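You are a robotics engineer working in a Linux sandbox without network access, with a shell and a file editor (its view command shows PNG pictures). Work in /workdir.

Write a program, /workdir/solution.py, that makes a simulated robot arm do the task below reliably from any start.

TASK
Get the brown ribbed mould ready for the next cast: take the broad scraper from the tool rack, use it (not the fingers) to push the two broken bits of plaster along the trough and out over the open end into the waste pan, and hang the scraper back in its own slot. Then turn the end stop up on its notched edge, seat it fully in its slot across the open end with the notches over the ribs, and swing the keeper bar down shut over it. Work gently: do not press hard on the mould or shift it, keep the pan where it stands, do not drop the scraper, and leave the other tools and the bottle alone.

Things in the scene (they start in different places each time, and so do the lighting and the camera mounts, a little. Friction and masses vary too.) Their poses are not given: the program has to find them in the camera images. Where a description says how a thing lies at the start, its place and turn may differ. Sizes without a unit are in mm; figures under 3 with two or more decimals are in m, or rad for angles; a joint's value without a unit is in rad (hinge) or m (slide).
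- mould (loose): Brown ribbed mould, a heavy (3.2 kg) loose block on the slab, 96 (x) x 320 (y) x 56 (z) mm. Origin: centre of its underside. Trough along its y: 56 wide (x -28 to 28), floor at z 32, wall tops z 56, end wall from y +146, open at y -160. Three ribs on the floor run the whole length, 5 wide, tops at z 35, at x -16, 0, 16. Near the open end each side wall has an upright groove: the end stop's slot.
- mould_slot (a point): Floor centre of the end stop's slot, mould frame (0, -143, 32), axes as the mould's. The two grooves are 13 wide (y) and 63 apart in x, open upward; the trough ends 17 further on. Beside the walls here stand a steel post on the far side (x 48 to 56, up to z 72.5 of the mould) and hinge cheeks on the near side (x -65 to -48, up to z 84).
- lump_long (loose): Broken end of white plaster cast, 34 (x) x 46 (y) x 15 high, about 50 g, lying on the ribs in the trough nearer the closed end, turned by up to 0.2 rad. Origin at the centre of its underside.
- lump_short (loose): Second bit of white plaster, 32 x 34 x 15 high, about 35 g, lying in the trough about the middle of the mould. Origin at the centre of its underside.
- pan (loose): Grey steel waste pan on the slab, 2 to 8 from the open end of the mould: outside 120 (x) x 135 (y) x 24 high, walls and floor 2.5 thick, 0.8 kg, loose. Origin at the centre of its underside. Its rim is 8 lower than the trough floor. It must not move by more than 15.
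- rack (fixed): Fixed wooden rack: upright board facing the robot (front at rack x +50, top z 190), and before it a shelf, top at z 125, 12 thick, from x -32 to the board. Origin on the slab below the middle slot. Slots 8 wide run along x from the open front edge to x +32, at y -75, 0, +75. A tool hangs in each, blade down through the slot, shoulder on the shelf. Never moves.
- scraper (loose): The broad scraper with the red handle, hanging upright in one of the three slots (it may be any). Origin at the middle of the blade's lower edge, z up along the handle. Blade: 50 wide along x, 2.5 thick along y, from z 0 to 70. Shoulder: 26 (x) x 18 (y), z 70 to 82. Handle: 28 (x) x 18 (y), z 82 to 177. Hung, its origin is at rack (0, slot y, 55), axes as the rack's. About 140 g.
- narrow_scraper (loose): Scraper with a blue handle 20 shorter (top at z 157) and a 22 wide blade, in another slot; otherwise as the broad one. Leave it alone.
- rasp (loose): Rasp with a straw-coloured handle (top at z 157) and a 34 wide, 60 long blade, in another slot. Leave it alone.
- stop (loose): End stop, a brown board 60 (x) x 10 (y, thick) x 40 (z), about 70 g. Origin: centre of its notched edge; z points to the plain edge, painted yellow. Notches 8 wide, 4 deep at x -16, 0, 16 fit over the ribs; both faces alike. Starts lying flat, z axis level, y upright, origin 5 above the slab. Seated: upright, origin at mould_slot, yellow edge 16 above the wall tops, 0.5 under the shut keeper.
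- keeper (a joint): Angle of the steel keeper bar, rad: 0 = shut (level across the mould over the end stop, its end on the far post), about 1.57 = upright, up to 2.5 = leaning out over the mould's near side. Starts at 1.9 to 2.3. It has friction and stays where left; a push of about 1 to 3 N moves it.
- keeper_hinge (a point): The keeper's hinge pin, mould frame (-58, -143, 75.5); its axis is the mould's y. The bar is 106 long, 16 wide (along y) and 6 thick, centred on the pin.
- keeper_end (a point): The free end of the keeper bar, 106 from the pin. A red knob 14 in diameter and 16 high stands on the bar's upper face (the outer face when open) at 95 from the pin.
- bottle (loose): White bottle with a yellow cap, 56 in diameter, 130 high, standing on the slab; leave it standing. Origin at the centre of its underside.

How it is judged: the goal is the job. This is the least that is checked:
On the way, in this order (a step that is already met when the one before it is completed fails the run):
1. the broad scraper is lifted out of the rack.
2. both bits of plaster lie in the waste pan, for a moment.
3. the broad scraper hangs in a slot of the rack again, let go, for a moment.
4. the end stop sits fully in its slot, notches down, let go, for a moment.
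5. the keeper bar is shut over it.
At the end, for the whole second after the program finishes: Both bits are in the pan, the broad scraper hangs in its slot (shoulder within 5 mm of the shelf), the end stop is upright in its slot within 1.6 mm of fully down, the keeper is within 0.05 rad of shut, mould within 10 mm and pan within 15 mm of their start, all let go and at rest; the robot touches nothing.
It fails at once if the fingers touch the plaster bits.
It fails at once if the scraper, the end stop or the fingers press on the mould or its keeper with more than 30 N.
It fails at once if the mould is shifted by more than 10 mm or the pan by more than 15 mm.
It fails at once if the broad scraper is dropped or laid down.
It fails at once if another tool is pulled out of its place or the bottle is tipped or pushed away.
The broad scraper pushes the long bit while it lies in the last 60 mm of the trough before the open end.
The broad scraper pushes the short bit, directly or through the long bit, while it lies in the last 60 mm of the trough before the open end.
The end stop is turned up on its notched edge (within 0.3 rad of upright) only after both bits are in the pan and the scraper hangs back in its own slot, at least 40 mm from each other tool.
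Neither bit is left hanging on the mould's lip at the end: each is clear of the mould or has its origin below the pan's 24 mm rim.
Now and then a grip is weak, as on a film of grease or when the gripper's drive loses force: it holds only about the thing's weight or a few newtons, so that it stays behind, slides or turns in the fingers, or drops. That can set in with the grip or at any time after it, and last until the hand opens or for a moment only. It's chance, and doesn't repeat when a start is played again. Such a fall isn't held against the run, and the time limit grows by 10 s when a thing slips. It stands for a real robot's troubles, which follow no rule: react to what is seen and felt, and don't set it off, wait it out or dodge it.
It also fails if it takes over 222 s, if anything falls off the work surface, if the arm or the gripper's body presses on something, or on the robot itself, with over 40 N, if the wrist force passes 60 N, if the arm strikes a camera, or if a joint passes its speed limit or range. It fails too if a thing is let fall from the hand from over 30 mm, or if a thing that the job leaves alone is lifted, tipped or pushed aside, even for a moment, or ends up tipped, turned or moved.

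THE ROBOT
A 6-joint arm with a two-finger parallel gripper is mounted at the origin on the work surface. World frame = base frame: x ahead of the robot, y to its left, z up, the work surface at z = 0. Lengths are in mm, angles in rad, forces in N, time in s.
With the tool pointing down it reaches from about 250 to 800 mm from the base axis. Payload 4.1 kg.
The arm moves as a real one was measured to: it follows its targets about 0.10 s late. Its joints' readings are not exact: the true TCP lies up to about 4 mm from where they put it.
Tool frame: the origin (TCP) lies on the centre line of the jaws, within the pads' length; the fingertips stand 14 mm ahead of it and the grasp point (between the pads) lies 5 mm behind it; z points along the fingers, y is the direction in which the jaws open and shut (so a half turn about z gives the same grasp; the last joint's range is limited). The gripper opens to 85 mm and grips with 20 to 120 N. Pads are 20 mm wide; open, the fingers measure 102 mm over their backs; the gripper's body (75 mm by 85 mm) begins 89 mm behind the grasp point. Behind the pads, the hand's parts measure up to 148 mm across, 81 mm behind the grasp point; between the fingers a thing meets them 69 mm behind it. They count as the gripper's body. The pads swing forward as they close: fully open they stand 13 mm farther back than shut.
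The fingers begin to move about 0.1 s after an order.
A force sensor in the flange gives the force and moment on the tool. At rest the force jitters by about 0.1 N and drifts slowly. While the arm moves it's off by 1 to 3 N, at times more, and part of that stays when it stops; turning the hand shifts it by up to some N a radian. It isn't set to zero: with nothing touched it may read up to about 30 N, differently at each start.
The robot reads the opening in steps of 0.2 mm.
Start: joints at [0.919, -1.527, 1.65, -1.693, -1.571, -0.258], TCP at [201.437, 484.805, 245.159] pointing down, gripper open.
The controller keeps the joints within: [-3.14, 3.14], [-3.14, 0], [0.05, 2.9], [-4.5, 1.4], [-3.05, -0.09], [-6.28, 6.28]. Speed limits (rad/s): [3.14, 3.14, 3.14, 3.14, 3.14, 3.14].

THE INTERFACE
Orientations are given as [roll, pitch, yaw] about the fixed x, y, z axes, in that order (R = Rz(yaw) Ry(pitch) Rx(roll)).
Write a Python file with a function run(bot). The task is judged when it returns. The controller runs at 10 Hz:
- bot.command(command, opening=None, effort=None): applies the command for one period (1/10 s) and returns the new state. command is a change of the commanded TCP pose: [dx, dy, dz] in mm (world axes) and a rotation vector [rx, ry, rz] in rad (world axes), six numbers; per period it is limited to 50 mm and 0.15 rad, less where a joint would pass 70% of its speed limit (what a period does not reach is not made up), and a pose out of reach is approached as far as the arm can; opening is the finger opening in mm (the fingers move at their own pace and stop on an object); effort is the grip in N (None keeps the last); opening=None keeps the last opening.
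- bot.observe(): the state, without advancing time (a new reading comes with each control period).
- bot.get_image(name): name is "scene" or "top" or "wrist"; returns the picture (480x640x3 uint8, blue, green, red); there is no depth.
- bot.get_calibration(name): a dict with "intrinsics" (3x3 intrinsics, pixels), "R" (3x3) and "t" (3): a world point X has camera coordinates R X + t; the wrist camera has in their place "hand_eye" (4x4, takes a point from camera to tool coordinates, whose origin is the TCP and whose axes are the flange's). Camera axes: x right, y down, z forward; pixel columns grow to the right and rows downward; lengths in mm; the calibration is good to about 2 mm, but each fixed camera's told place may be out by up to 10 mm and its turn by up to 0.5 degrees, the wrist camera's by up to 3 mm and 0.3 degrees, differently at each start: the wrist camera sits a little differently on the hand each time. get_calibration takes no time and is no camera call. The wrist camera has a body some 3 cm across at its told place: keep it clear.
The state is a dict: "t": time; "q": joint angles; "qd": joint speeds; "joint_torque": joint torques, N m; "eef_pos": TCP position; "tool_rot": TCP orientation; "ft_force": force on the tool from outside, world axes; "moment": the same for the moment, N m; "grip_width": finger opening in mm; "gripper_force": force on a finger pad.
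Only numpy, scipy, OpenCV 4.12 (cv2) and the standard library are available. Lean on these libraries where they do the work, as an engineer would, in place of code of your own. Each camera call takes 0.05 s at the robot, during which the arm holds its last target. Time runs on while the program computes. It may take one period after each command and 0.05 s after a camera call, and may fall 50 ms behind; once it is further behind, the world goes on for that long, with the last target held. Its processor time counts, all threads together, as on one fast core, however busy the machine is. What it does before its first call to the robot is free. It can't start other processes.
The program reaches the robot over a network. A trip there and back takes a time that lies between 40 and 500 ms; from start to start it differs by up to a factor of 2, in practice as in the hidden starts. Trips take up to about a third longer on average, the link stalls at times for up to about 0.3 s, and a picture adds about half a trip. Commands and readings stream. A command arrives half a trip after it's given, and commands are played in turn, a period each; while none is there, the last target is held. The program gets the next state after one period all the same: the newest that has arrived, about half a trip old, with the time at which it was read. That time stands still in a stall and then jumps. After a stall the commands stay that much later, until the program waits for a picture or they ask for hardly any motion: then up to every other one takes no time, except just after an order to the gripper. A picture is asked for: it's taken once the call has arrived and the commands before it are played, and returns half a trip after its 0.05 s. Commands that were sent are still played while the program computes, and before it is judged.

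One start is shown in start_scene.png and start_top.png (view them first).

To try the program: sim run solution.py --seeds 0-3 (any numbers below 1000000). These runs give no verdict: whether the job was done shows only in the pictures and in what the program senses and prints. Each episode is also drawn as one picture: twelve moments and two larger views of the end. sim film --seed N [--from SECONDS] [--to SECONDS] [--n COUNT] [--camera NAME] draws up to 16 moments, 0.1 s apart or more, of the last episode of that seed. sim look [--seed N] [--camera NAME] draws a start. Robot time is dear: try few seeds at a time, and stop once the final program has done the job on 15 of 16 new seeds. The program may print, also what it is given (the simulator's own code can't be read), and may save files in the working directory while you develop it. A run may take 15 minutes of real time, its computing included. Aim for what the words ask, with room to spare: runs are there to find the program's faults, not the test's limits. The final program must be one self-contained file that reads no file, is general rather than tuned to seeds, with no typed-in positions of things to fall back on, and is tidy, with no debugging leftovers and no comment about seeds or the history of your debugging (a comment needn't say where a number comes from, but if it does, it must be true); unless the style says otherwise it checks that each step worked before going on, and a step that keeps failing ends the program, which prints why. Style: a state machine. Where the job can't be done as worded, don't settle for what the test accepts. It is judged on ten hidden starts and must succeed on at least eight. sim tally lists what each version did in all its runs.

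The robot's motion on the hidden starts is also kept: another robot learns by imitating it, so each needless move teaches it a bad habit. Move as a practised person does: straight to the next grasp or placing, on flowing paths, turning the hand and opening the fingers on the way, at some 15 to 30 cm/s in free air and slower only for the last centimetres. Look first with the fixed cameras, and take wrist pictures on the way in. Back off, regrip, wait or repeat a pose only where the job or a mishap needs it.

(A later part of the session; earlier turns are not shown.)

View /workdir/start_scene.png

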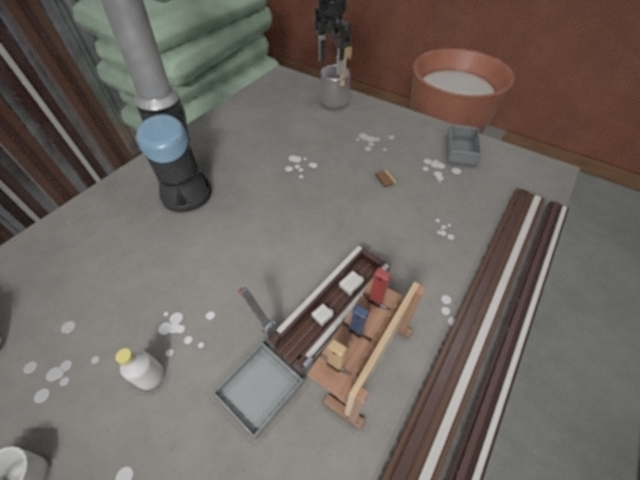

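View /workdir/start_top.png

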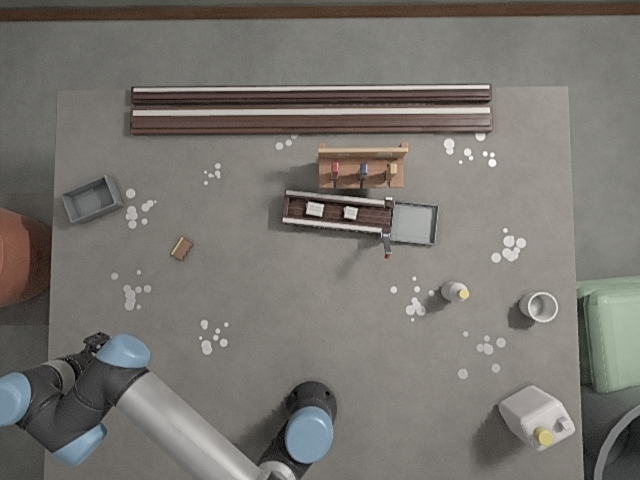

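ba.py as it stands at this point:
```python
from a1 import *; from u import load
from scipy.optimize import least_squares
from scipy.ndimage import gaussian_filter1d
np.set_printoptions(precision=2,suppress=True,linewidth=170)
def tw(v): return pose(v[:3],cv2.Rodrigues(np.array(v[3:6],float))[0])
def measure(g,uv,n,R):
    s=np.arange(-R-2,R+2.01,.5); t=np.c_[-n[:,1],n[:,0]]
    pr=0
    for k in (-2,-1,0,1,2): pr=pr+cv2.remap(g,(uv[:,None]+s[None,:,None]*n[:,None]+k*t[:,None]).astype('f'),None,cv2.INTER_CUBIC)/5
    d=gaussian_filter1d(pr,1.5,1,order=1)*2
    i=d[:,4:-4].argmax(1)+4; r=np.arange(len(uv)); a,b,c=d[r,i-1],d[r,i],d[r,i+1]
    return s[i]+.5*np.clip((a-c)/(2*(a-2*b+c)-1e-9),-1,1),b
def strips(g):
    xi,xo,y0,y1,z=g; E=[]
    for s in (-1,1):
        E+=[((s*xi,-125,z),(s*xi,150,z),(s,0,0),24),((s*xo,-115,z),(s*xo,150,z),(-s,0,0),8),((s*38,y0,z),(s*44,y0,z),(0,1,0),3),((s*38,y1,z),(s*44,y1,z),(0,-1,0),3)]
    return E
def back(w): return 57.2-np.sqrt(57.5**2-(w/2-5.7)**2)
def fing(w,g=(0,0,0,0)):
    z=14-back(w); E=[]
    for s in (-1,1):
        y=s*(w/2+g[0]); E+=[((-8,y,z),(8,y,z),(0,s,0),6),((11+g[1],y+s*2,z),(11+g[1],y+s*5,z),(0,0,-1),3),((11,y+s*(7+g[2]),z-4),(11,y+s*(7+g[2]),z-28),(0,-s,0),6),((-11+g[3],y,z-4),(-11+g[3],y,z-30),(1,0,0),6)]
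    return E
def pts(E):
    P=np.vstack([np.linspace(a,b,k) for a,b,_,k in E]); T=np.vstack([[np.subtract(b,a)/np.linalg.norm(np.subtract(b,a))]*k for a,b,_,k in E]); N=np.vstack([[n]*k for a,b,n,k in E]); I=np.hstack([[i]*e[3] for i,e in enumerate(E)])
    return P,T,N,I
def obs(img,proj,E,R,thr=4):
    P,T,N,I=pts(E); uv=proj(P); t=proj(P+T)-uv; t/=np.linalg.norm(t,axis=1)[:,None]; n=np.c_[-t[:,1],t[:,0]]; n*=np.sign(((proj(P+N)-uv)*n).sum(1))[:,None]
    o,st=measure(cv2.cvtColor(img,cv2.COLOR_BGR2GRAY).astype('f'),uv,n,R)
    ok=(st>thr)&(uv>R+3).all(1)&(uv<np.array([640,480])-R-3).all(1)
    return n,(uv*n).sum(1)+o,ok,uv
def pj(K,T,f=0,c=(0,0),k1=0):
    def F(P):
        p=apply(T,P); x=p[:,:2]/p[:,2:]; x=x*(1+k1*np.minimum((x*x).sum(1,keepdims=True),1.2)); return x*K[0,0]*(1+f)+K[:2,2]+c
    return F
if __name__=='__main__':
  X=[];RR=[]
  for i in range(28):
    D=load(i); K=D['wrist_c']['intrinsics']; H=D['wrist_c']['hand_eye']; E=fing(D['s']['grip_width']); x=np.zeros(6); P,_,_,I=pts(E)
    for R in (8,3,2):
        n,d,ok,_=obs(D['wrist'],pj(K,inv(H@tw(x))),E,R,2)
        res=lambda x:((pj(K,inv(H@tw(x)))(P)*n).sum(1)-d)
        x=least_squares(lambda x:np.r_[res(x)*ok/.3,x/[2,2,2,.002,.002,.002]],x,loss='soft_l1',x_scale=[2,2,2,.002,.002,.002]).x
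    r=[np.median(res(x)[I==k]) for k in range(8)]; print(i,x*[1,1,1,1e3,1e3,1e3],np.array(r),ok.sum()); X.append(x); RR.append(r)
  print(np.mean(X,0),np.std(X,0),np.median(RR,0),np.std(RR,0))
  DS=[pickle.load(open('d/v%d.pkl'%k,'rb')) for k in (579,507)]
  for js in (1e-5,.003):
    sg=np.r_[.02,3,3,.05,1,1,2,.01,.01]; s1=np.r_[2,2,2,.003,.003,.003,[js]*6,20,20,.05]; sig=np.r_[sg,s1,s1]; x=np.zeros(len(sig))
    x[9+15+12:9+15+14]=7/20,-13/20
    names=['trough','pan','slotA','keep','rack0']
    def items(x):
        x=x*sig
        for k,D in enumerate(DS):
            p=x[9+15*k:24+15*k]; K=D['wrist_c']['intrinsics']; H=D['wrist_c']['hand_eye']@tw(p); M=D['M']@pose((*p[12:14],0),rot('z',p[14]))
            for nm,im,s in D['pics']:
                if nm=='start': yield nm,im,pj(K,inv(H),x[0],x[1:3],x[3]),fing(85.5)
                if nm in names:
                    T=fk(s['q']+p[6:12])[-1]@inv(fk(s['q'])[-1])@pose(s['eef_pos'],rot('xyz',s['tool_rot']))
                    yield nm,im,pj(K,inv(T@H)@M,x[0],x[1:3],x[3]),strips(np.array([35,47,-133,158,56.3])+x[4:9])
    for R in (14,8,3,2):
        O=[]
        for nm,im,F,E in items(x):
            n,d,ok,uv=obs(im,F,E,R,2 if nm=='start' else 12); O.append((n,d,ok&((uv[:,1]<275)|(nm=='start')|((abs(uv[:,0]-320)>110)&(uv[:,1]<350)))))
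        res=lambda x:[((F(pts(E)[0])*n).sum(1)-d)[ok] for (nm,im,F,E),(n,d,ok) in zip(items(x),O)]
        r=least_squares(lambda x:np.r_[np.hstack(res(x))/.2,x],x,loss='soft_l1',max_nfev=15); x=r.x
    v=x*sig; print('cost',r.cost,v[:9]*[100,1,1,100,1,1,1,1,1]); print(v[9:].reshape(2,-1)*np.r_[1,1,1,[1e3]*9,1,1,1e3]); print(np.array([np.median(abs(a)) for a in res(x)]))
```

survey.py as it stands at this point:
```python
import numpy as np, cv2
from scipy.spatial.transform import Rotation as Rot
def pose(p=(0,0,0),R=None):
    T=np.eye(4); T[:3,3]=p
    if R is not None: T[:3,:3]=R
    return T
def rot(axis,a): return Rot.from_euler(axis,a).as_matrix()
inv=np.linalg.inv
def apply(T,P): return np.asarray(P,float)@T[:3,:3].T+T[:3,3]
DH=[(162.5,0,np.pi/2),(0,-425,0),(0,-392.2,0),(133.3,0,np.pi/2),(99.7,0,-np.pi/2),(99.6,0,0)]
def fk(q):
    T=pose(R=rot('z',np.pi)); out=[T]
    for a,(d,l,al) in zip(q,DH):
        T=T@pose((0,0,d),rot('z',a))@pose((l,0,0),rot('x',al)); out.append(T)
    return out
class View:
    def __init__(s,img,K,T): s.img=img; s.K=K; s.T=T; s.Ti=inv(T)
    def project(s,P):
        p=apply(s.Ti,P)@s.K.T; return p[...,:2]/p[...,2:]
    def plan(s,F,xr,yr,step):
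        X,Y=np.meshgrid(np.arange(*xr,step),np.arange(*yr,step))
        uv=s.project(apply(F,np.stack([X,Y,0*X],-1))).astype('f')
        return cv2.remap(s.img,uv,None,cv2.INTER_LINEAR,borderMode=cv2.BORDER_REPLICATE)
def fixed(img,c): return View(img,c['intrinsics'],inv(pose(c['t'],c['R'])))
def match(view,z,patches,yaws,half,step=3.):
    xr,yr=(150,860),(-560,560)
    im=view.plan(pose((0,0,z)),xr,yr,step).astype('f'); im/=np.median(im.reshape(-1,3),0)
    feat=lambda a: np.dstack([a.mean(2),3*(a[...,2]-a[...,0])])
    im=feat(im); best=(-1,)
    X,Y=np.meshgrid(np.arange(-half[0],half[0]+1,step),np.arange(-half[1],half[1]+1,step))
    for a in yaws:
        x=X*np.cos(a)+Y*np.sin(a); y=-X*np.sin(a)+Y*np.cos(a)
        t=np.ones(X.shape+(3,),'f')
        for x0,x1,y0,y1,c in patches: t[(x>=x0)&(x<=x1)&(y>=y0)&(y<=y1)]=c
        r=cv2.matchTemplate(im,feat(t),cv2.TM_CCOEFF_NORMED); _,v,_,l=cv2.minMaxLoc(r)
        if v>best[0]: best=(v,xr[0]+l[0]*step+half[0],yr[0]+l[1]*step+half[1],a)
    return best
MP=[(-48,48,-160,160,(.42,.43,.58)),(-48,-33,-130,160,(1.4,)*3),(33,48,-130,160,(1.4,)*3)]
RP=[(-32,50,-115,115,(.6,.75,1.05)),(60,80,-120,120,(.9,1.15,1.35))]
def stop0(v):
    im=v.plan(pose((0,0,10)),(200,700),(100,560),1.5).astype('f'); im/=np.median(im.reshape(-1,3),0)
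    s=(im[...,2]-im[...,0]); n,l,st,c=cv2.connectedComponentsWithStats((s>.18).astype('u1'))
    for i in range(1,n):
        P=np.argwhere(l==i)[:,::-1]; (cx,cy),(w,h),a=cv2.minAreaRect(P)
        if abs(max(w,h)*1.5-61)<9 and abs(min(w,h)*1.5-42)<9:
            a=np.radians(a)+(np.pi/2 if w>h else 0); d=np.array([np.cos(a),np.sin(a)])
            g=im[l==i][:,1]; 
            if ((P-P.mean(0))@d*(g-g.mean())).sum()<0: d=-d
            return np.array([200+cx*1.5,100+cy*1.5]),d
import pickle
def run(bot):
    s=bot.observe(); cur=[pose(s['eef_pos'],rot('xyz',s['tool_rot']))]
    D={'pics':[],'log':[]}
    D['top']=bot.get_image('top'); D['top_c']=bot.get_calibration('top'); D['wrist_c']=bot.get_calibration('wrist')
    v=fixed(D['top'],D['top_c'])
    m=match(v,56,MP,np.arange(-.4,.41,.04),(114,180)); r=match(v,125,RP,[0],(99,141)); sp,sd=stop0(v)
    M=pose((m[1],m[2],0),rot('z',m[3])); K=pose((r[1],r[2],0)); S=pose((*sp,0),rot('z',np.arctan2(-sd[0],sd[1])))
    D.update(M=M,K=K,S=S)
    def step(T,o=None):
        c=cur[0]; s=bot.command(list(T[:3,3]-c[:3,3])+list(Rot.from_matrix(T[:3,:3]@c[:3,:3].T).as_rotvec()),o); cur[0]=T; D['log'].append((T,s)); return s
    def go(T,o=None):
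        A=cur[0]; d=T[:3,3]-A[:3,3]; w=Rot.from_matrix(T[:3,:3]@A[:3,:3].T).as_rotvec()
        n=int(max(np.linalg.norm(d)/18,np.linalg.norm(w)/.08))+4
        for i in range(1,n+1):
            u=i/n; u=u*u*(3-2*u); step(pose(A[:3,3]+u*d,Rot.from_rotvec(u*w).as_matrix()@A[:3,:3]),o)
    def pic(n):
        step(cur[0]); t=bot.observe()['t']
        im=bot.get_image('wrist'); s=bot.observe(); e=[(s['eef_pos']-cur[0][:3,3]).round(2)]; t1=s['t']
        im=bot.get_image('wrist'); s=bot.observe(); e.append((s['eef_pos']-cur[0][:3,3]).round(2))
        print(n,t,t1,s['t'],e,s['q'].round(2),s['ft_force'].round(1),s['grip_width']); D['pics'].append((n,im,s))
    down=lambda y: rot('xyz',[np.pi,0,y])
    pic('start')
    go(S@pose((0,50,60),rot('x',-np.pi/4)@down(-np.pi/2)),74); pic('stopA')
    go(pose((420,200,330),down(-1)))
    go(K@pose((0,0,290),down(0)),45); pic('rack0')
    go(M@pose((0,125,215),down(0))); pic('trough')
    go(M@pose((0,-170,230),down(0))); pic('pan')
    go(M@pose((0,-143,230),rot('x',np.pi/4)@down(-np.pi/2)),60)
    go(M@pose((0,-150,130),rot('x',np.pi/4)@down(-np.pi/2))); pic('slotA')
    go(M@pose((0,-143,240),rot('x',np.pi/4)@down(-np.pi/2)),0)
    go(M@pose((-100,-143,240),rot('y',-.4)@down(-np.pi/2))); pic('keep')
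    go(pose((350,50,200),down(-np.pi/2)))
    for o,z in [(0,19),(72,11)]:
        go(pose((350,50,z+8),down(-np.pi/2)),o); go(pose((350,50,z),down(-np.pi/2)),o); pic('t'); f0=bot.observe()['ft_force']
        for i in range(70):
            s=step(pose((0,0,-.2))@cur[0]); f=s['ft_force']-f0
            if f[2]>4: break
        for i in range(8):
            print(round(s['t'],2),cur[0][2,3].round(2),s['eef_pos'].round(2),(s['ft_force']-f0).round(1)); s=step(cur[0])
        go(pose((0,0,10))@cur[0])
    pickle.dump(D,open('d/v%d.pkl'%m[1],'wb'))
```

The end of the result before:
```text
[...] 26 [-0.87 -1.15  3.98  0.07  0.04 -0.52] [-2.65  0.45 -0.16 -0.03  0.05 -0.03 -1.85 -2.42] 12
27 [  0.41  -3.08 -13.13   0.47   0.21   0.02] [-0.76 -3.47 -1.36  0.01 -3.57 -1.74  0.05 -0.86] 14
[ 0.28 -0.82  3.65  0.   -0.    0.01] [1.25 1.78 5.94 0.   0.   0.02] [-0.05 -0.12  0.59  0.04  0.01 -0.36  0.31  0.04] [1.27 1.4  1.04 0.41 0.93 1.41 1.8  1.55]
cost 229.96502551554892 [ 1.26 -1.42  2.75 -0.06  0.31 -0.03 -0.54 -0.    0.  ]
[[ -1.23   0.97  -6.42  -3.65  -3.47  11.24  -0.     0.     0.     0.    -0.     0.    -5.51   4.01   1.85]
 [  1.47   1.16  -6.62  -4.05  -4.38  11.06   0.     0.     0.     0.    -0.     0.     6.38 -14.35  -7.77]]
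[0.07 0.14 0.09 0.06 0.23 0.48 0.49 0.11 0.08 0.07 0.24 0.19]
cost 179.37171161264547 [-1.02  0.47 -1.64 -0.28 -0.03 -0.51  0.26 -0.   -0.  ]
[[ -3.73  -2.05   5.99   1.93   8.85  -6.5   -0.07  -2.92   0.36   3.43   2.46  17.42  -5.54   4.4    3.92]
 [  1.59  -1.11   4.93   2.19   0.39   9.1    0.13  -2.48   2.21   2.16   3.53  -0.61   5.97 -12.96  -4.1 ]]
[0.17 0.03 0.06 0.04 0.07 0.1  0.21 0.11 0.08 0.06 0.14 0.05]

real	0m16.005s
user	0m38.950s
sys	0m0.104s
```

```bash
cd /workdir; python3 - <<'E'
s=open('ba.py').read()
s=s.replace("(1,0,0),6)]\n    return E","(1,0,0),6)]\n    return [(a,b,tuple(-np.array(n)),k) for a,b,n,k in E]").replace("print(np.mean(X,0),np.std(X,0)","X=np.array(X)*[1,1,1,1e3,1e3,1e3];print(np.mean(X,0),np.std(X,0)")
open('ba.py','w').write(s)
E
OMP_NUM_THREADS=1 python3 ba.py
```

```text
0 [-1.36 -2.24  0.77 -0.78 -1.54  1.1 ] [ 0.1  -0.12  0.67  2.5   0.21 -0.32  0.42  1.5 ] 42
1 [ 1.1  -1.92  0.17 -0.41 -0.56 -0.18] [ 0.01 -0.06  0.58  1.42  0.51 -0.79  0.21 -0.18] 37
2 [-1.47 -2.8  -0.93 -1.43 -0.44 -0.22] [ 0.34 -0.53  0.27 -0.71  0.1  -0.17  0.55  1.3 ] 36
3 [-0.93 -0.84  1.25 -1.25 -0.49 -0.01] [ 0.13 -0.45  0.1  -1.45  0.11 -0.12  0.48  1.54] 36
4 [-1.1   0.69 -1.76 -0.63  0.58  1.12] [ 0.14 -0.18  0.31 -1.22 -0.01 -0.05  0.67  2.36] 38
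5 [-1.89  1.84 -0.4  -1.1   0.15 -3.09] [ 0.05 -0.27  0.17  0.53  0.07 -0.01  0.88  1.39] 39
6 [-1.84 -1.88  2.22 -3.07  0.62  4.83] [ 0.65 -0.65  0.27 -1.09  0.11 -0.32  0.58  1.14] 37
7 [-0.16 -1.1   0.87 -1.86 -0.12  1.83] [ 0.36 -0.47  0.11 -1.35  0.1  -0.19  0.62  1.51] 37
8 [-0.   -1.67  0.56 -1.05 -0.1   0.85] [ 0.39 -1.06  0.07 -0.46  0.05 -0.11  0.57  2.41] 40
9 [-2.25 -0.89  0.51 -1.66 -0.27  1.26] [ 0.21 -0.35  0.11 -1.11  0.13 -0.67  0.46  1.35] 36
10 [ 0.25 -1.9  -1.67 -0.79  4.35  5.32] [ 0.47 -0.47  0.16 -0.62  0.05 -0.1   0.88  1.67] 37
11 [-1.7  -2.58 -1.45 -0.85 -2.27 -3.25] [ 0.16 -0.33  0.13 -1.43  0.09 -0.13  0.6   1.33] 37
12 [-0.88 -0.21  2.09 -0.59  1.3   2.05] [ 0.51 -0.48  0.51  1.97  0.06 -0.09  0.53  1.35] 38
13 [-2.24 -0.99  1.13 -1.36 -2.29 -1.03] [ 0.04 -0.16  0.36  1.62  0.17 -0.39  0.47  1.44] 41
14 [-1.33 -1.89  0.05 -0.8  -1.43  0.64] [ 0.04 -0.04  0.76  1.51  0.14 -0.37  0.32  1.49] 42
15 [ 1.24 -0.81  1.93 -0.62  2.98  2.8 ] [ 0.36 -0.59  0.28 -0.51  0.04 -0.07  0.72  1.86] 37
16 [-0.71 -2.77  1.07 -1.57  0.89  1.56] [ 0.28 -0.52  0.27 -0.78  0.09 -0.16  0.51  1.38] 37
17 [-0.79  0.53  2.57 -0.82  1.05  1.11] [ 0.41 -0.56  0.18 -0.69  0.05 -0.12  1.    1.76] 38
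18 [-1.36 -2.9   1.35 -1.06 -0.86 -0.59] [ 0.14 -0.22  0.1  -0.85  0.1  -0.28  0.45  1.55] 36
19 [ 0.22 -1.1   0.05 -0.87  1.43 -1.75] [ 0.2  -0.83  0.04 -0.99  0.01  0.06  0.97  1.25] 37
20 [-1.25 -0.87  1.31 -0.62  1.57  4.48] [ 0.29 -0.45  0.14 -0.85  0.06 -0.11  0.73  2.25] 36
21 [-1.45  0.15  1.03 -0.57  0.89  1.66] [ 0.39 -0.31  0.09 -0.82  0.01 -0.14  0.81  2.24] 37
22 [-1.35 -1.77 -0.97 -2.93  0.32  3.91] [ 0.43 -0.55  0.28 -1.05  0.13 -0.4   0.65  2.51] 36
23 [-1.27 -2.18  2.23 -1.56 -0.49  0.52] [ 0.41 -0.46  0.18 -0.64  0.15 -0.2   0.6   1.29] 36
24 [-0.56  1.56 -0.17 -2.67 10.12  5.53] [ 0.46 -0.5   0.32 -0.64  0.04 -0.11  1.14  2.47] 37
25 [ 0.59 -1.8  -0.   -0.5   2.51  5.06] [ 0.27 -0.29  0.18 -1.06  0.05 -0.1   0.69  1.77] 36
26 [-0.36 -3.14  0.01 -0.83  0.13  0.71] [ 0.32 -0.35  0.1  -0.96  0.1  -0.19  0.59  1.36] 37
27 [-3.12 -0.03 -0.39 -0.99  1.14 -0.12] [ 0.27 -0.5   0.35 -1.13  0.09 -0.01  1.07  2.31] 39
[-0.93 -1.2   0.48 -1.19  0.68  1.29] [1.   1.29 1.18 0.7  2.32 2.31] [ 0.29 -0.46  0.18 -0.8   0.09 -0.13  0.6   1.51] [0.16 0.22 0.18 1.1  0.09 0.19 0.22 0.55]
cost 666.3486126607698 [ 0.87 -1.78  4.87 -0.28 -0.11 -0.6  -0.33  0.   -0.33]
[[ -1.73  -3.07  -0.34 -18.9   -2.64  12.17  -0.    -0.    -0.     0.     0.     0.    -5.31   3.09   1.31]
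 [  1.55  -2.92  -0.56 -20.03  -5.14  11.65  -0.    -0.    -0.     0.     0.     0.     6.21 -14.91  -8.26]]
[0.45 0.2  0.06 0.09 0.26 0.47 0.96 0.18 0.07 0.07 0.33 0.27]
cost 258.3849542743006 [ 0.98  0.21 -2.73 -0.41  0.03 -0.43  1.11 -0.   -0.  ]
[[ -2.06  -3.3   -1.19   0.07   2.25   2.02  -0.05  -7.65   6.83   0.74  -0.86   9.84  -7.63   3.24   1.79]
 [  1.36  -2.97  -1.59  -0.16  -1.03   1.88   0.15  -9.62   9.08  -1.57  -0.52   8.41   4.34 -14.13  -6.62]]
[0.34 0.04 0.05 0.04 0.08 0.15 0.41 0.14 0.07 0.05 0.09 0.2 ]
```

```bash
cd /workdir; python3 - <<'E'
s=open('survey.py').read()
s=s[:s.index("    go(S@pose((0,50,60)")]
s=s.replace("        im=bot.get_image('wrist'); s=bot.observe(); e.append((s['eef_pos']-cur[0][:3,3]).round(2))\n","").replace("print(n,t,t1,s['t'],e,s['q'].round(2),s['ft_force'].round(1),s['grip_width']); ","")
s+='''    go(pose((420,200,330),down(0)))
    L=[((0,110,260),0,0,0),((-40,0,260),0,0,0),((30,0,300),0,0,0),((0,-120,260),0,0,0),((0,-60,270),0,0,.8),((0,-60,270),0,0,1.57),((0,0,270),0,0,2.6),((0,-60,260),-.5,0,1.57),((-60,0,260),0,-.45,0),((0,60,260),0,0,-.8),((0,60,260),0,0,-1.57),((0,180,250),-.6,0,-1.57),((0,-60,260),.4,0,-1.57),((0,-150,220),.78,0,-1.57),((0,-150,160),.78,0,-1.57),((0,-150,105),.78,0,-1.57),((0,-150,160),.78,0,-1.57)]
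    for p,a,b,y in L:
        go(M@pose(p,rot('xy',[a,b])@down(y)),60 if a>.7 else None); pic('m')
    pickle.dump(D,open('d/c%d.pkl'%m[1],'wb'))
'''
open('survey2.py','w').write(s)
E
sim run survey2.py --seeds 1; sim run survey2.py --seeds 3; ls d/c*
cat > ba2.py <<'E'
from ba import *
DS=[pickle.load(open('d/c%d.pkl'%k,'rb')) for k in (507,543)]
x=None
for js in (.004,1e-5):
    sg=np.r_[.02,5,5,.05,1,1,2,.01,.01]; s1=np.r_[3,3,3,.005,.005,.005,[js]*6,20,20,.05]; sig=np.r_[sg,s1,s1]
    first=x is None
    if first: x=np.zeros(len(sig)); x[9+12:9+14]=7/20,-13/20; x[0]=.5; x[-1]=-.5
    def items(x):
        x=x*sig
        for k,D in enumerate(DS):
            p=x[9+15*k:24+15*k]; K=D['wrist_c']['intrinsics']; H=D['wrist_c']['hand_eye']@tw(p); M=D['M']@pose((*p[12:14],0),rot('z',p[14]))
            E=strips(np.array([35,47,-133,158,56.3])+x[4:9]); P=pts(E)[0]
            for nm,im,s in D['pics'][1:]:
                if 'T0' not in s: s['T0']=inv(fk(s['q'])[-1])@pose(s['eef_pos'],rot('xyz',s['tool_rot']))
                T=fk(s['q']+p[6:12])[-1]@s['T0']
                yield P,im,pj(K,inv(T@H)@M,x[0],x[1:3],x[3]),E
    for R in (16,10,6,2) if first else (0,):
        if R:
          O=[]
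          for nm,im,F,E in items(x):
            n,d,ok,uv=obs(im,F,E,R,14); O.append((n,d,ok&((uv[:,1]<275)|((abs(uv[:,0]-320)>170)&(uv[:,1]<350))|((abs(uv[:,0]-320)<45)&(uv[:,1]<420)))))
        res=lambda x:[((F(P)*n).sum(1)-d)[ok] for (P,im,F,E),(n,d,ok) in zip(items(x),O)]
        r=least_squares(lambda x:np.r_[np.hstack(res(x))/.2,x],x,loss='soft_l1',max_nfev=15); x=r.x
    v=x*sig; sd=np.sqrt(np.diag(inv(r.jac.T@r.jac)))*sig
    for v in (v,sd): print('cost',r.cost,v[:9]*[100,1,1,100,1,1,1,1,1]); print(v[9:].reshape(2,-1)*np.r_[1,1,1,[1e3]*9,1,1,1e3])
    print(np.array([np.median(abs(a)) for a in res(x)]))
    if first: np.save('d/cal.npy',x*sig)
E
OMP_NUM_THREADS=1 python3 ba2.py
```

```text
seed 1: ran (30.42 s, 0.14 s of it while the program computed)
  peaks (forces smoothed over 0.04 s; joint_speed as a share of its limit): {'wrist_N': 1.13, 'joint_speed': 0.34}
seed 1 drawn, picture: /workdir/pics/film_31_1.png
1 run
seed 3: ran (31.86 s, 0.15 s of it while the program computed)
  peaks (forces smoothed over 0.04 s; joint_speed as a share of its limit): {'wrist_N': 1.13, 'joint_speed': 0.34}
seed 3 drawn, picture: /workdir/pics/film_32_3.png
1 run
d/c507.pkl
d/c543.pkl
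cost 1512.1628046032192 [ 0.05 -0.59 -1.49 -0.06  0.39 -0.03 -1.72  0.    0.  ]
[[  0.82  -1.64  -1.97   0.27  -0.82   7.8    0.28  -2.96   0.43   1.46   1.69   4.82   6.87 -12.98  -8.24]
 [ -1.32  -0.47  -1.     0.43   0.14   8.06  -0.15  -2.08  -0.4    2.25   1.91   3.09  -0.74  12.34 -11.67]]
cost 1512.1628046032192 [0.09 0.15 0.31 0.08 0.01 0.02 0.1  0.01 0.01]
[[0.5  0.2  0.32 0.72 1.62 6.08 3.99 0.51 0.58 0.39 0.08 6.29 0.25 2.06 4.  ]
 [0.4  0.23 0.32 0.78 1.32 4.86 3.98 0.48 0.58 0.4  0.11 5.03 0.39 2.14 3.98]]
[0.45 0.12 0.21 0.16 0.3  0.21 0.21 0.18 0.19 0.39 0.24 0.09 0.19 0.06 0.08 0.05 0.25 0.21 0.11 0.12 0.08 0.33 0.23 0.23 0.2  0.19 0.35 0.26 0.16 0.14 0.06 0.2  0.1
 0.3 ]
cost 2617.4675460075887 [-0.16 -0.24 -0.26  0.14  0.36 -0.05 -1.64  0.   -0.31]
[[  0.65  -0.27  -2.15   0.17  -0.61  15.34  -0.    -0.     0.01   0.08   0.32   0.     7.06 -14.11 -10.6 ]
 [ -1.24   0.72  -1.23  -0.18  -0.25  13.61   0.    -0.01   0.02   0.11   0.27  -0.    -0.61  11.35 -13.71]]
cost 2617.4675460075887 [0.11 0.2  0.37 0.11 0.02 0.02 0.11 0.01 0.08]
[[0.12 0.15 0.39 0.8  0.51 0.24 0.01 0.01 0.02 0.15 0.13 0.01 0.08 0.11 0.27]
 [0.12 0.19 0.39 0.84 0.51 0.21 0.01 0.01 0.04 0.18 0.14 0.01 0.1  0.11 0.23]]
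[0.25 0.17 0.38 0.37 0.34 0.26 0.21 0.51 0.53 0.35 0.36 0.48 0.11 0.42 0.21 0.16 0.46 0.13 0.12 0.36 0.23 0.36 0.28 0.33 0.57 0.61 0.26 0.43 0.6  0.12 0.31 0.27 0.26
 0.49]
```

```bash
cd /workdir; cat > ba3.py <<'E'
from ba import *
from scipy.sparse import lil_matrix
DS=[pickle.load(open('d/c%d.pkl'%k,'rb')) for k in (507,543)]; x=np.load('d/cal.npy'); V=[]
for k,D in enumerate(DS):
    p=x[9+15*k:24+15*k]; K=D['wrist_c']['intrinsics']; H=D['wrist_c']['hand_eye']@tw(p); M=D['M']@pose((*p[12:14],0),rot('z',p[14]))
    for nm,im,s in D['pics'][1:]:
        s['T0']=inv(fk(s['q'])[-1])@pose(s['eef_pos'],rot('xyz',s['tool_rot'])); V.append([inv(fk(s['q']+p[6:12])[-1]@s['T0']@H)@M,im,s,k])
g0=np.array([35.4,47,-134.5,158,56.3]); O=[]
for C,im,s,k in V:
    n,d,ok,uv=obs(im,pj(K,C,x[0],x[1:3],x[3]),strips(g0),3,14); O.append((n,d,ok&((uv[:,1]<275)|((abs(uv[:,0]-320)>170)&(uv[:,1]<350))|((abs(uv[:,0]-320)<45)&(uv[:,1]<420)))))
I=pts(strips(g0))[3]; W=np.where(I%4==1,.3,1)
def solve(jit,sj):
  sig=np.r_[.02,5,5,.05,1,1,2,np.tile(np.r_[3,3,3,.005,.005,.005,[sj]*6,20,20,.05],2),np.tile([jit]*6,len(V))]
  def one(y,i):
    C,im,s,k=V[i]; n,d,ok=O[i]; p=y[7+15*k:22+15*k]; D=DS[k]
    C=inv(fk(s['q']+p[6:12]+y[37+6*i:43+6*i])[-1]@s['T0']@D['wrist_c']['hand_eye']@tw(p))@D['M']@pose((*p[12:14],0),rot('z',p[14]))
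    return (((pj(K,C,y[0],y[1:3],y[3])(pts(strips(g0+np.r_[y[4:7],0,0]))[0])*n).sum(1)-d)*W)[ok]
  y=np.r_[x[:4],0,0,0,x[9:],np.zeros(6*len(V))]
  for it in range(5):
    A=np.eye(len(y)); b=-y/sig; rs=[]
    for i in range(len(V)):
        idx=np.r_[0:7,7+15*V[i][3]:22+15*V[i][3],37+6*i:43+6*i]; r=one(y,i); J=[]
        for j in idx: z=y.copy(); z[j]+=sig[j]*1e-3; J.append((one(z,i)-r)*1e3)
        J=np.array(J); w=1/.15**2/(1+(r/.2)**2); A[np.ix_(idx,idx)]+=(J*w)@J.T; b[idx]-=(J*w)@r; rs.append(np.median(abs(r)))
    y+=np.linalg.solve(A,b)*sig
  for v in (y,np.sqrt(np.diag(inv(A)))*sig): print(v[:7]*[100,1,1,100,1,1,1]); print(v[7:37].reshape(2,-1)*np.r_[1,1,1,[1e3]*9,1,1,1e3])
  print(np.array(rs)); return y
y=solve(.0007,.004)
for i in range(len(V)): print(y[37+6*i:43+6*i]*1e3,V[i][2]['q'],np.sign(V[i][2]['q']-V[i-1][2]['q']))
y=solve(.005,.004)
E
OMP_NUM_THREADS=1 python3 ba3.py
```

```text
[-0.58 -0.55 -0.01 -0.23 -0.07 -0.11  0.09]
[[  0.62  -1.1    0.99  -1.15  -0.2    7.67   0.3   -2.07  -1.01   2.19   2.04   4.84   7.25 -12.93  -8.2 ]
 [ -1.2    0.87   2.04   0.51  -0.31   8.72  -0.17  -0.84  -1.64   2.86   2.31   5.27  -0.36  12.45 -14.55]]
[0.11 0.25 0.33 0.11 0.04 0.06 0.35]
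[[0.34 0.3  0.62 0.81 1.04 3.05 3.97 1.2  2.22 1.35 0.44 3.14 0.53 2.06 4.07]
 [0.34 0.3  0.62 0.85 1.04 3.05 3.96 1.16 2.09 1.27 0.51 3.14 0.6  2.16 4.07]]
[0.05 0.04 0.08 0.06 0.04 0.06 0.04 0.04 0.09 0.04 0.05 0.04 0.05 0.04 0.04 0.04 0.03 0.04 0.06 0.08 0.04 0.03 0.07 0.05 0.08 0.08 0.03 0.06 0.07 0.05 0.04 0.04 0.07
 0.04]
[ 0.21 -1.36 -0.04  1.05  0.72  1.56] [ 0.07 -1.56  1.64 -1.66 -1.57 -0.13] [ 1. -1.  1. -1. -1. -1.]
[ 0.49 -0.49  0.01  0.41  0.63  0.01] [-0.18 -1.66  1.74 -1.65 -1.57 -0.38] [-1. -1.  1.  1. -1. -1.]
[ 0.15 -0.03  0.05  0.41 -0.81 -1.06] [-0.13 -1.5   1.48 -1.55 -1.57 -0.33] [ 1.  1. -1.  1.  1.  1.]
[ 0.25 -0.67 -0.12  0.56 -0.22 -0.12] [-0.36 -1.51  1.59 -1.65 -1.57 -0.56] [-1. -1.  1. -1. -1. -1.]
[-0.96 -0.07 -0.02  0.01  0.41  1.46] [-0.26 -1.55  1.61 -1.63 -1.57 -1.26] [ 1. -1.  1.  1.  1. -1.]
[-0.73  0.49  0.22 -0.21  0.81  1.42] [-0.26 -1.55  1.61 -1.63 -1.57 -2.03] [ 1. -1.  1.  1. -1. -1.]
[-0.69 -0.2   0.05  0.26  1.17  1.66] [-0.15 -1.57  1.63 -1.63 -1.57 -2.95] [ 1. -1.  1. -1.  1. -1.]
[ 0.39  0.63  0.04 -0.2  -0.5  -0.95] [ 0.01 -1.55  1.75 -1.88 -2.06 -1.78] [ 1.  1.  1. -1. -1.  1.]
[ 0.19  0.14  0.23 -0.01 -0.4  -0.67] [-0.35 -2.02  2.17 -2.11 -1.34 -0.51] [-1. -1.  1. -1.  1.  1.]
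[ 0.5  -0.14 -0.28 -0.24 -1.15 -1.88] [-0.03 -1.57  1.65 -1.66 -1.57  0.57] [ 1.  1. -1.  1. -1.  1.]
[ 1.26  0.51  0.21 -0.24 -0.56 -1.9 ] [-0.03 -1.57  1.65 -1.66 -1.57  1.34] [ 1.  1. -1.  1.  1.  1.]
[ 0.26  0.87 -0.13 -0.75  0.32 -0.57] [ 0.51 -1.35  1.51 -1.53 -2.14  1.94] [ 1.  1. -1.  1. -1.  1.]
[-0.31  0.3   0.2  -0.12 -0.15  0.07] [-0.45 -1.46  1.53 -1.4  -1.25  0.89] [-1. -1.  1.  1.  1. -1.]
[ 0.04 -0.25  0.11 -0.25  0.06  0.73] [-0.67 -1.17  1.34 -1.09 -1.1   0.54] [-1.  1. -1.  1.  1. -1.]
[-0.13 -0.45 -0.19  0.1  -0.18  0.36] [-0.67 -1.14  1.44 -1.23 -1.1   0.54] [-1.  1.  1. -1.  1. -1.]
[-0.46 -0.31 -0.38  0.56  0.03 -0.01] [-0.67 -1.09  1.52 -1.36 -1.1   0.54] [ 0.  1.  1. -1.  0.  0.]
[-0.43  0.95  0.   -1.25 -0.12  0.04] [-0.67 -1.14  1.44 -1.23 -1.1   0.54] [ 0. -1. -1.  1.  1.  0.]
[ 0.58 -1.17 -0.49  0.23  1.03  0.88] [-0.2  -1.5   1.58 -1.65 -1.57 -0.24] [ 1. -1.  1. -1. -1. -1.]
[ 0.49 -0.54 -0.1   0.36  0.84 -0.03] [-0.43 -1.57  1.65 -1.66 -1.57 -0.47] [-1. -1.  1. -1.  1. -1.]
[-0.17 -0.32 -0.31  0.34 -0.67 -0.61] [-0.38 -1.4   1.37 -1.54 -1.57 -0.42] [ 1.  1. -1.  1.  0.  1.]
[ 0.26 -0.78 -0.14  0.56 -0.43 -0.33] [-0.59 -1.39  1.45 -1.64 -1.57 -0.63] [-1.  1.  1. -1. -1. -1.]
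[-1.06 -0.29 -0.02  0.06  0.56  1.82] [-0.5  -1.44  1.49 -1.62 -1.57 -1.34] [ 1. -1.  1.  1.  1. -1.]
[-1.09  0.7   0.25 -0.37  0.28  1.35] [-0.5  -1.44  1.49 -1.62 -1.57 -2.11] [ 0.  1. -1.  1.  1. -1.]
[-0.39 -0.61  0.01  0.78  0.99  1.56] [-0.4  -1.47  1.53 -1.63 -1.57 -3.04] [ 1. -1.  1. -1.  0. -1.]
[-0.26  0.89  0.72  0.03 -0.43 -0.56] [-0.25 -1.47  1.69 -1.94 -2.05 -1.9 ] [ 1. -1.  1. -1. -1.  1.]
[ 0.49  0.18  0.03 -0.43 -0.85 -1.64] [-0.62 -1.9   2.09 -2.13 -1.3  -0.61] [-1. -1.  1. -1.  1.  1.]
[ 0.37 -0.21 -0.65 -0.57 -1.04 -1.87] [-0.29 -1.49  1.57 -1.65 -1.57  0.47] [ 1.  1. -1.  1. -1.  1.]
[ 1.14  0.73  0.15 -0.41 -0.57 -1.96] [-0.29 -1.49  1.57 -1.65 -1.57  1.24] [ 1.  1. -1.  1.  0.  1.]
[ 0.29  0.93 -0.1  -0.93  0.65  0.23] [ 0.23 -1.35  1.54 -1.63 -2.16  1.8 ] [ 1.  1. -1.  1. -1.  1.]
[-0.35  0.49  0.01  0.01 -0.02 -0.11] [-0.66 -1.32  1.37 -1.35 -1.27  0.83] [-1.  1. -1.  1.  1. -1.]
[-0.08 -0.2   0.16 -0.2  -0.04  0.54] [-0.86 -1.01  1.09 -0.99 -1.12  0.51] [-1.  1. -1.  1.  1. -1.]
[-0.32 -0.68 -0.22  1.1   0.07 -0.07] [-0.86 -0.98  1.2  -1.13 -1.12  0.51] [ 1.  1.  1. -1.  1. -1.]
[ 0.24 -0.24  0.44  0.41 -0.23  0.68] [-0.86 -0.94  1.29 -1.26 -1.12  0.51] [-1.  1.  1. -1.  0.  1.]
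[-0.14  1.1   0.21 -0.88 -0.07  0.27] [-0.86 -0.98  1.2  -1.13 -1.12  0.51] [ 1. -1. -1.  1.  1. -1.]
[-0.6  -0.77  0.33 -0.07 -0.07 -0.11  0.09]
[[  0.52  -0.25   0.19  -0.73  -0.46   6.14   0.29  -2.03   1.06   1.05   1.67   3.94   6.57 -12.75  -6.27]
 [ -1.28   1.59   1.65   0.77  -0.6    8.65  -0.18  -1.63   0.96   1.01   2.55   5.26  -0.67  12.92 -14.95]]
[0.17 0.36 0.56 0.17 0.12 0.16 1.01]
[[0.64 0.71 1.53 1.61 1.69 3.28 3.97 2.35 3.2  2.5  1.41 3.25 1.   2.25 4.62]
 [0.65 0.71 1.53 1.59 1.67 3.28 3.96 2.35 3.16 2.46 1.43 3.24 1.05 2.36 4.6 ]]
[0.05 0.04 0.07 0.06 0.04 0.05 0.04 0.03 0.09 0.04 0.03 0.04 0.04 0.04 0.04 0.03 0.03 0.03 0.06 0.06 0.04 0.04 0.05 0.05 0.05 0.07 0.03 0.05 0.07 0.04 0.03 0.05 0.06
 0.03]
```

```bash
cd /workdir; python3 - <<'E'
s=open('ba3.py').read(); s=s[:s.index('def solve')]
s+='''
def play(b):
    out=[]
    for k,D in enumerate(DS):
        L=sorted([(s['t'],0,s['q']) for _,s in D['log']]+[(s['t'],1,s['q']) for _,_,s in D['pics'][1:]],key=lambda a:a[:2]); z=L[0][2].copy()
        for t,f,q in L:
            z=np.clip(z,q-b,q+b)
            if f: out.append((z-q)/b)
    return out
PL=play(.0008)
def solve(jit,sj):
  sig=np.r_[.02,5,5,.05,1,1,2,np.tile(np.r_[3,3,3,.005,.005,.005,[sj]*6,20,20,.05],2),[.002]*6,np.tile([jit]*6,len(V))]
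  def one(y,i):
    C,im,s,k=V[i]; n,d,ok=O[i]; p=y[7+15*k:22+15*k]; D=DS[k]
    C=inv(fk(s['q']+p[6:12]+y[37:43]*PL[i]+y[43+6*i:49+6*i])[-1]@s['T0']@D['wrist_c']['hand_eye']@tw(p))@D['M']@pose((*p[12:14],0),rot('z',p[14])); V[i][0]=C
    return (((pj(K,C,y[0],y[1:3],y[3])(pts(strips(g0+np.r_[y[4:7],0,0]))[0])*n).sum(1)-d)*W)[ok]
  y=np.r_[x[:4],0,0,0,x[9:],np.zeros(6+6*len(V))]
  for it in range(6):
    A=np.eye(len(y)); b=-y/sig; rs=[]
    for i in range(len(V)):
        idx=np.r_[0:7,7+15*V[i][3]:22+15*V[i][3],37:43,43+6*i:49+6*i]; r=one(y,i); J=[]
        for j in idx: z=y.copy(); z[j]+=sig[j]*1e-3; J.append((one(z,i)-r)*1e3)
        J=np.array(J); w=1/.15**2/(1+(r/.2)**2); A[np.ix_(idx,idx)]+=(J*w)@J.T; b[idx]-=(J*w)@r; rs.append(np.median(abs(r)))
    y+=np.linalg.solve(A,b)*sig
  for v in (y,np.sqrt(np.diag(inv(A)))*sig): print(v[:7]*[100,1,1,100,1,1,1],v[37:43]*1e3); print(v[7:37].reshape(2,-1)*np.r_[1,1,1,[1e3]*9,1,1,1e3])
  print(np.array(rs), y[43:].reshape(-1,6).std(0)*1e3); return y
y=solve(.00001,.004)
y=solve(.0002,.004)
K2=K.copy(); K2[0,0]=K2[1,1]=K[0,0]*(1+y[0]); K2[:2,2]+=y[1:3]
for i,(C,im,s,k) in enumerate(V):
    E=[((-40,160,56),(40,160,56),(0,1,0),10),((34,-160,56),(45,-160,56),(0,1,0),4),((-34,-160,56),(-45,-160,56),(0,1,0),4),((34,-160,56),(45,-160,56),(0,-1,0),4)]; F=pj(K2,C); n,d,ok,uv=obs(im,F,E,3,2); r=(d-(uv*n).sum(1))/((F(pts(E)[0]+[0,1,0])-uv)*n).sum(1); J=pts(E)[3]
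    print(i,np.array([np.median(r[ok&(J==j)]) if (ok&(J==j)).sum()>2 else np.nan for j in range(4)]))
a=[show(View(V[i][1],K2,inv(V[i][0])),pose((0,0,56)),(-60,60),(-170,-120),.1) for i in (3,12,14,15)]
cv2.imwrite('pics/a.png',np.vstack(a))
'''
open('ba4.py','w').write(s)
E
OMP_NUM_THREADS=1 python3 ba4.py
```

View /workdir/pics/a.png

```text
[ 0.17  0.65 -1.8  -0.05 -0.05 -0.09  0.33] [0.65 0.16 0.08 0.41 0.38 1.93]
[[  0.72  -2.17  -1.72  -0.07   2.39   7.69   0.3   -1.26  -2.13   4.32   1.84   4.01   6.78 -13.3   -7.81]
 [ -1.53  -0.63  -0.97   0.88   3.84   6.56  -0.19   1.24  -4.47   5.93   2.21   3.22  -0.7   12.07 -10.6 ]]
[0.06 0.11 0.2  0.05 0.01 0.03 0.07] [0.03 0.04 0.02 0.02 0.05 0.06]
[[0.25 0.15 0.24 0.46 0.82 3.01 3.97 0.4  0.47 0.3  0.06 3.11 0.24 2.05 3.97]
 [0.25 0.17 0.24 0.49 0.82 3.01 3.96 0.39 0.45 0.3  0.08 3.11 0.38 2.14 3.97]]
[0.09 0.1  0.11 0.1  0.05 0.06 0.06 0.06 0.29 0.14 0.12 0.06 0.05 0.08 0.04 0.1  0.13 0.05 0.06 0.15 0.09 0.05 0.1  0.08 0.18 0.1  0.05 0.19 0.12 0.07 0.06 0.08 0.13
 0.13] [0. 0. 0. 0. 0. 0.]
[-0.42 -0.03 -0.46 -0.25 -0.09 -0.14  0.42] [0.6  0.45 0.25 0.6  0.65 2.  ]
[[  0.32  -1.04   0.95   0.09   1.67   7.24   0.3    0.59  -4.35   4.45   2.8    4.16   7.81 -13.07  -7.53]
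 [ -1.72   0.94   1.74   1.88   2.49   6.81  -0.19   1.77  -4.9    5.38   2.62   3.57  -0.21  12.11 -11.35]]
[0.08 0.15 0.26 0.08 0.02 0.04 0.18] [0.06 0.07 0.07 0.07 0.13 0.08]
[[0.27 0.18 0.37 0.61 0.88 3.02 3.97 0.74 1.19 0.75 0.21 3.12 0.34 2.05 3.99]
 [0.27 0.21 0.36 0.67 0.88 3.02 3.96 0.75 1.15 0.73 0.26 3.12 0.45 2.14 3.99]]
[0.06 0.05 0.08 0.06 0.05 0.07 0.04 0.07 0.13 0.04 0.07 0.05 0.05 0.03 0.04 0.04 0.04 0.05 0.06 0.11 0.1  0.05 0.08 0.06 0.17 0.07 0.04 0.07 0.09 0.06 0.04 0.05 0.07
 0.05] [0.17 0.16 0.17 0.23 0.19 0.18]
0 [ 0.98   nan -1.64   nan]
1 [ 0.33   nan   nan -0.55]
2 [ 0.5   2.35   nan -0.59]
3 [-0.15  0.41 -3.23 -1.85]
4 [ 0.19   nan -3.22 -0.39]
5 [  nan  2.39   nan -0.48]
6 [0.45  nan  nan  nan]
7 [  nan -4.17   nan -0.14]
8 [ 0.61   nan   nan -0.7 ]
9 [0.41  nan 1.5   nan]
10 [0.21  nan  nan  nan]
11 [1.63  nan  nan 0.32]
12 [-0.13   nan   nan   nan]
13 [-0.1  -1.08 -0.98   nan]
14 [-1.66 -1.1  -1.37   nan]
15 [-0.   -1.99 -2.13   nan]
16 [-1.39 -1.28 -1.38  0.7 ]
17 [ 0.96   nan -2.2  -0.17]
18 [ 0.54   nan   nan -0.04]
19 [ 0.78   nan -1.58 -0.02]
20 [  nan -1.29 -0.97  0.59]
21 [0.31  nan  nan 0.19]
22 [  nan   nan   nan -0.65]
23 [ 0.61 -2.9    nan   nan]
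24 [  nan   nan -3.35 -0.06]
25 [ 0.84   nan   nan -0.11]
26 [0.87  nan  nan  nan]
27 [0.77  nan  nan  nan]
28 [1.34  nan 2.97 0.15]
29 [0.53  nan  nan  nan]
30 [ 0.43 -1.51 -1.41  0.36]
31 [-1.41 -1.88 -1.62  0.26]
32 [-1.48 -2.1  -2.25  0.17]
33 [-0.6  -1.91 -1.68  0.3 ]
```

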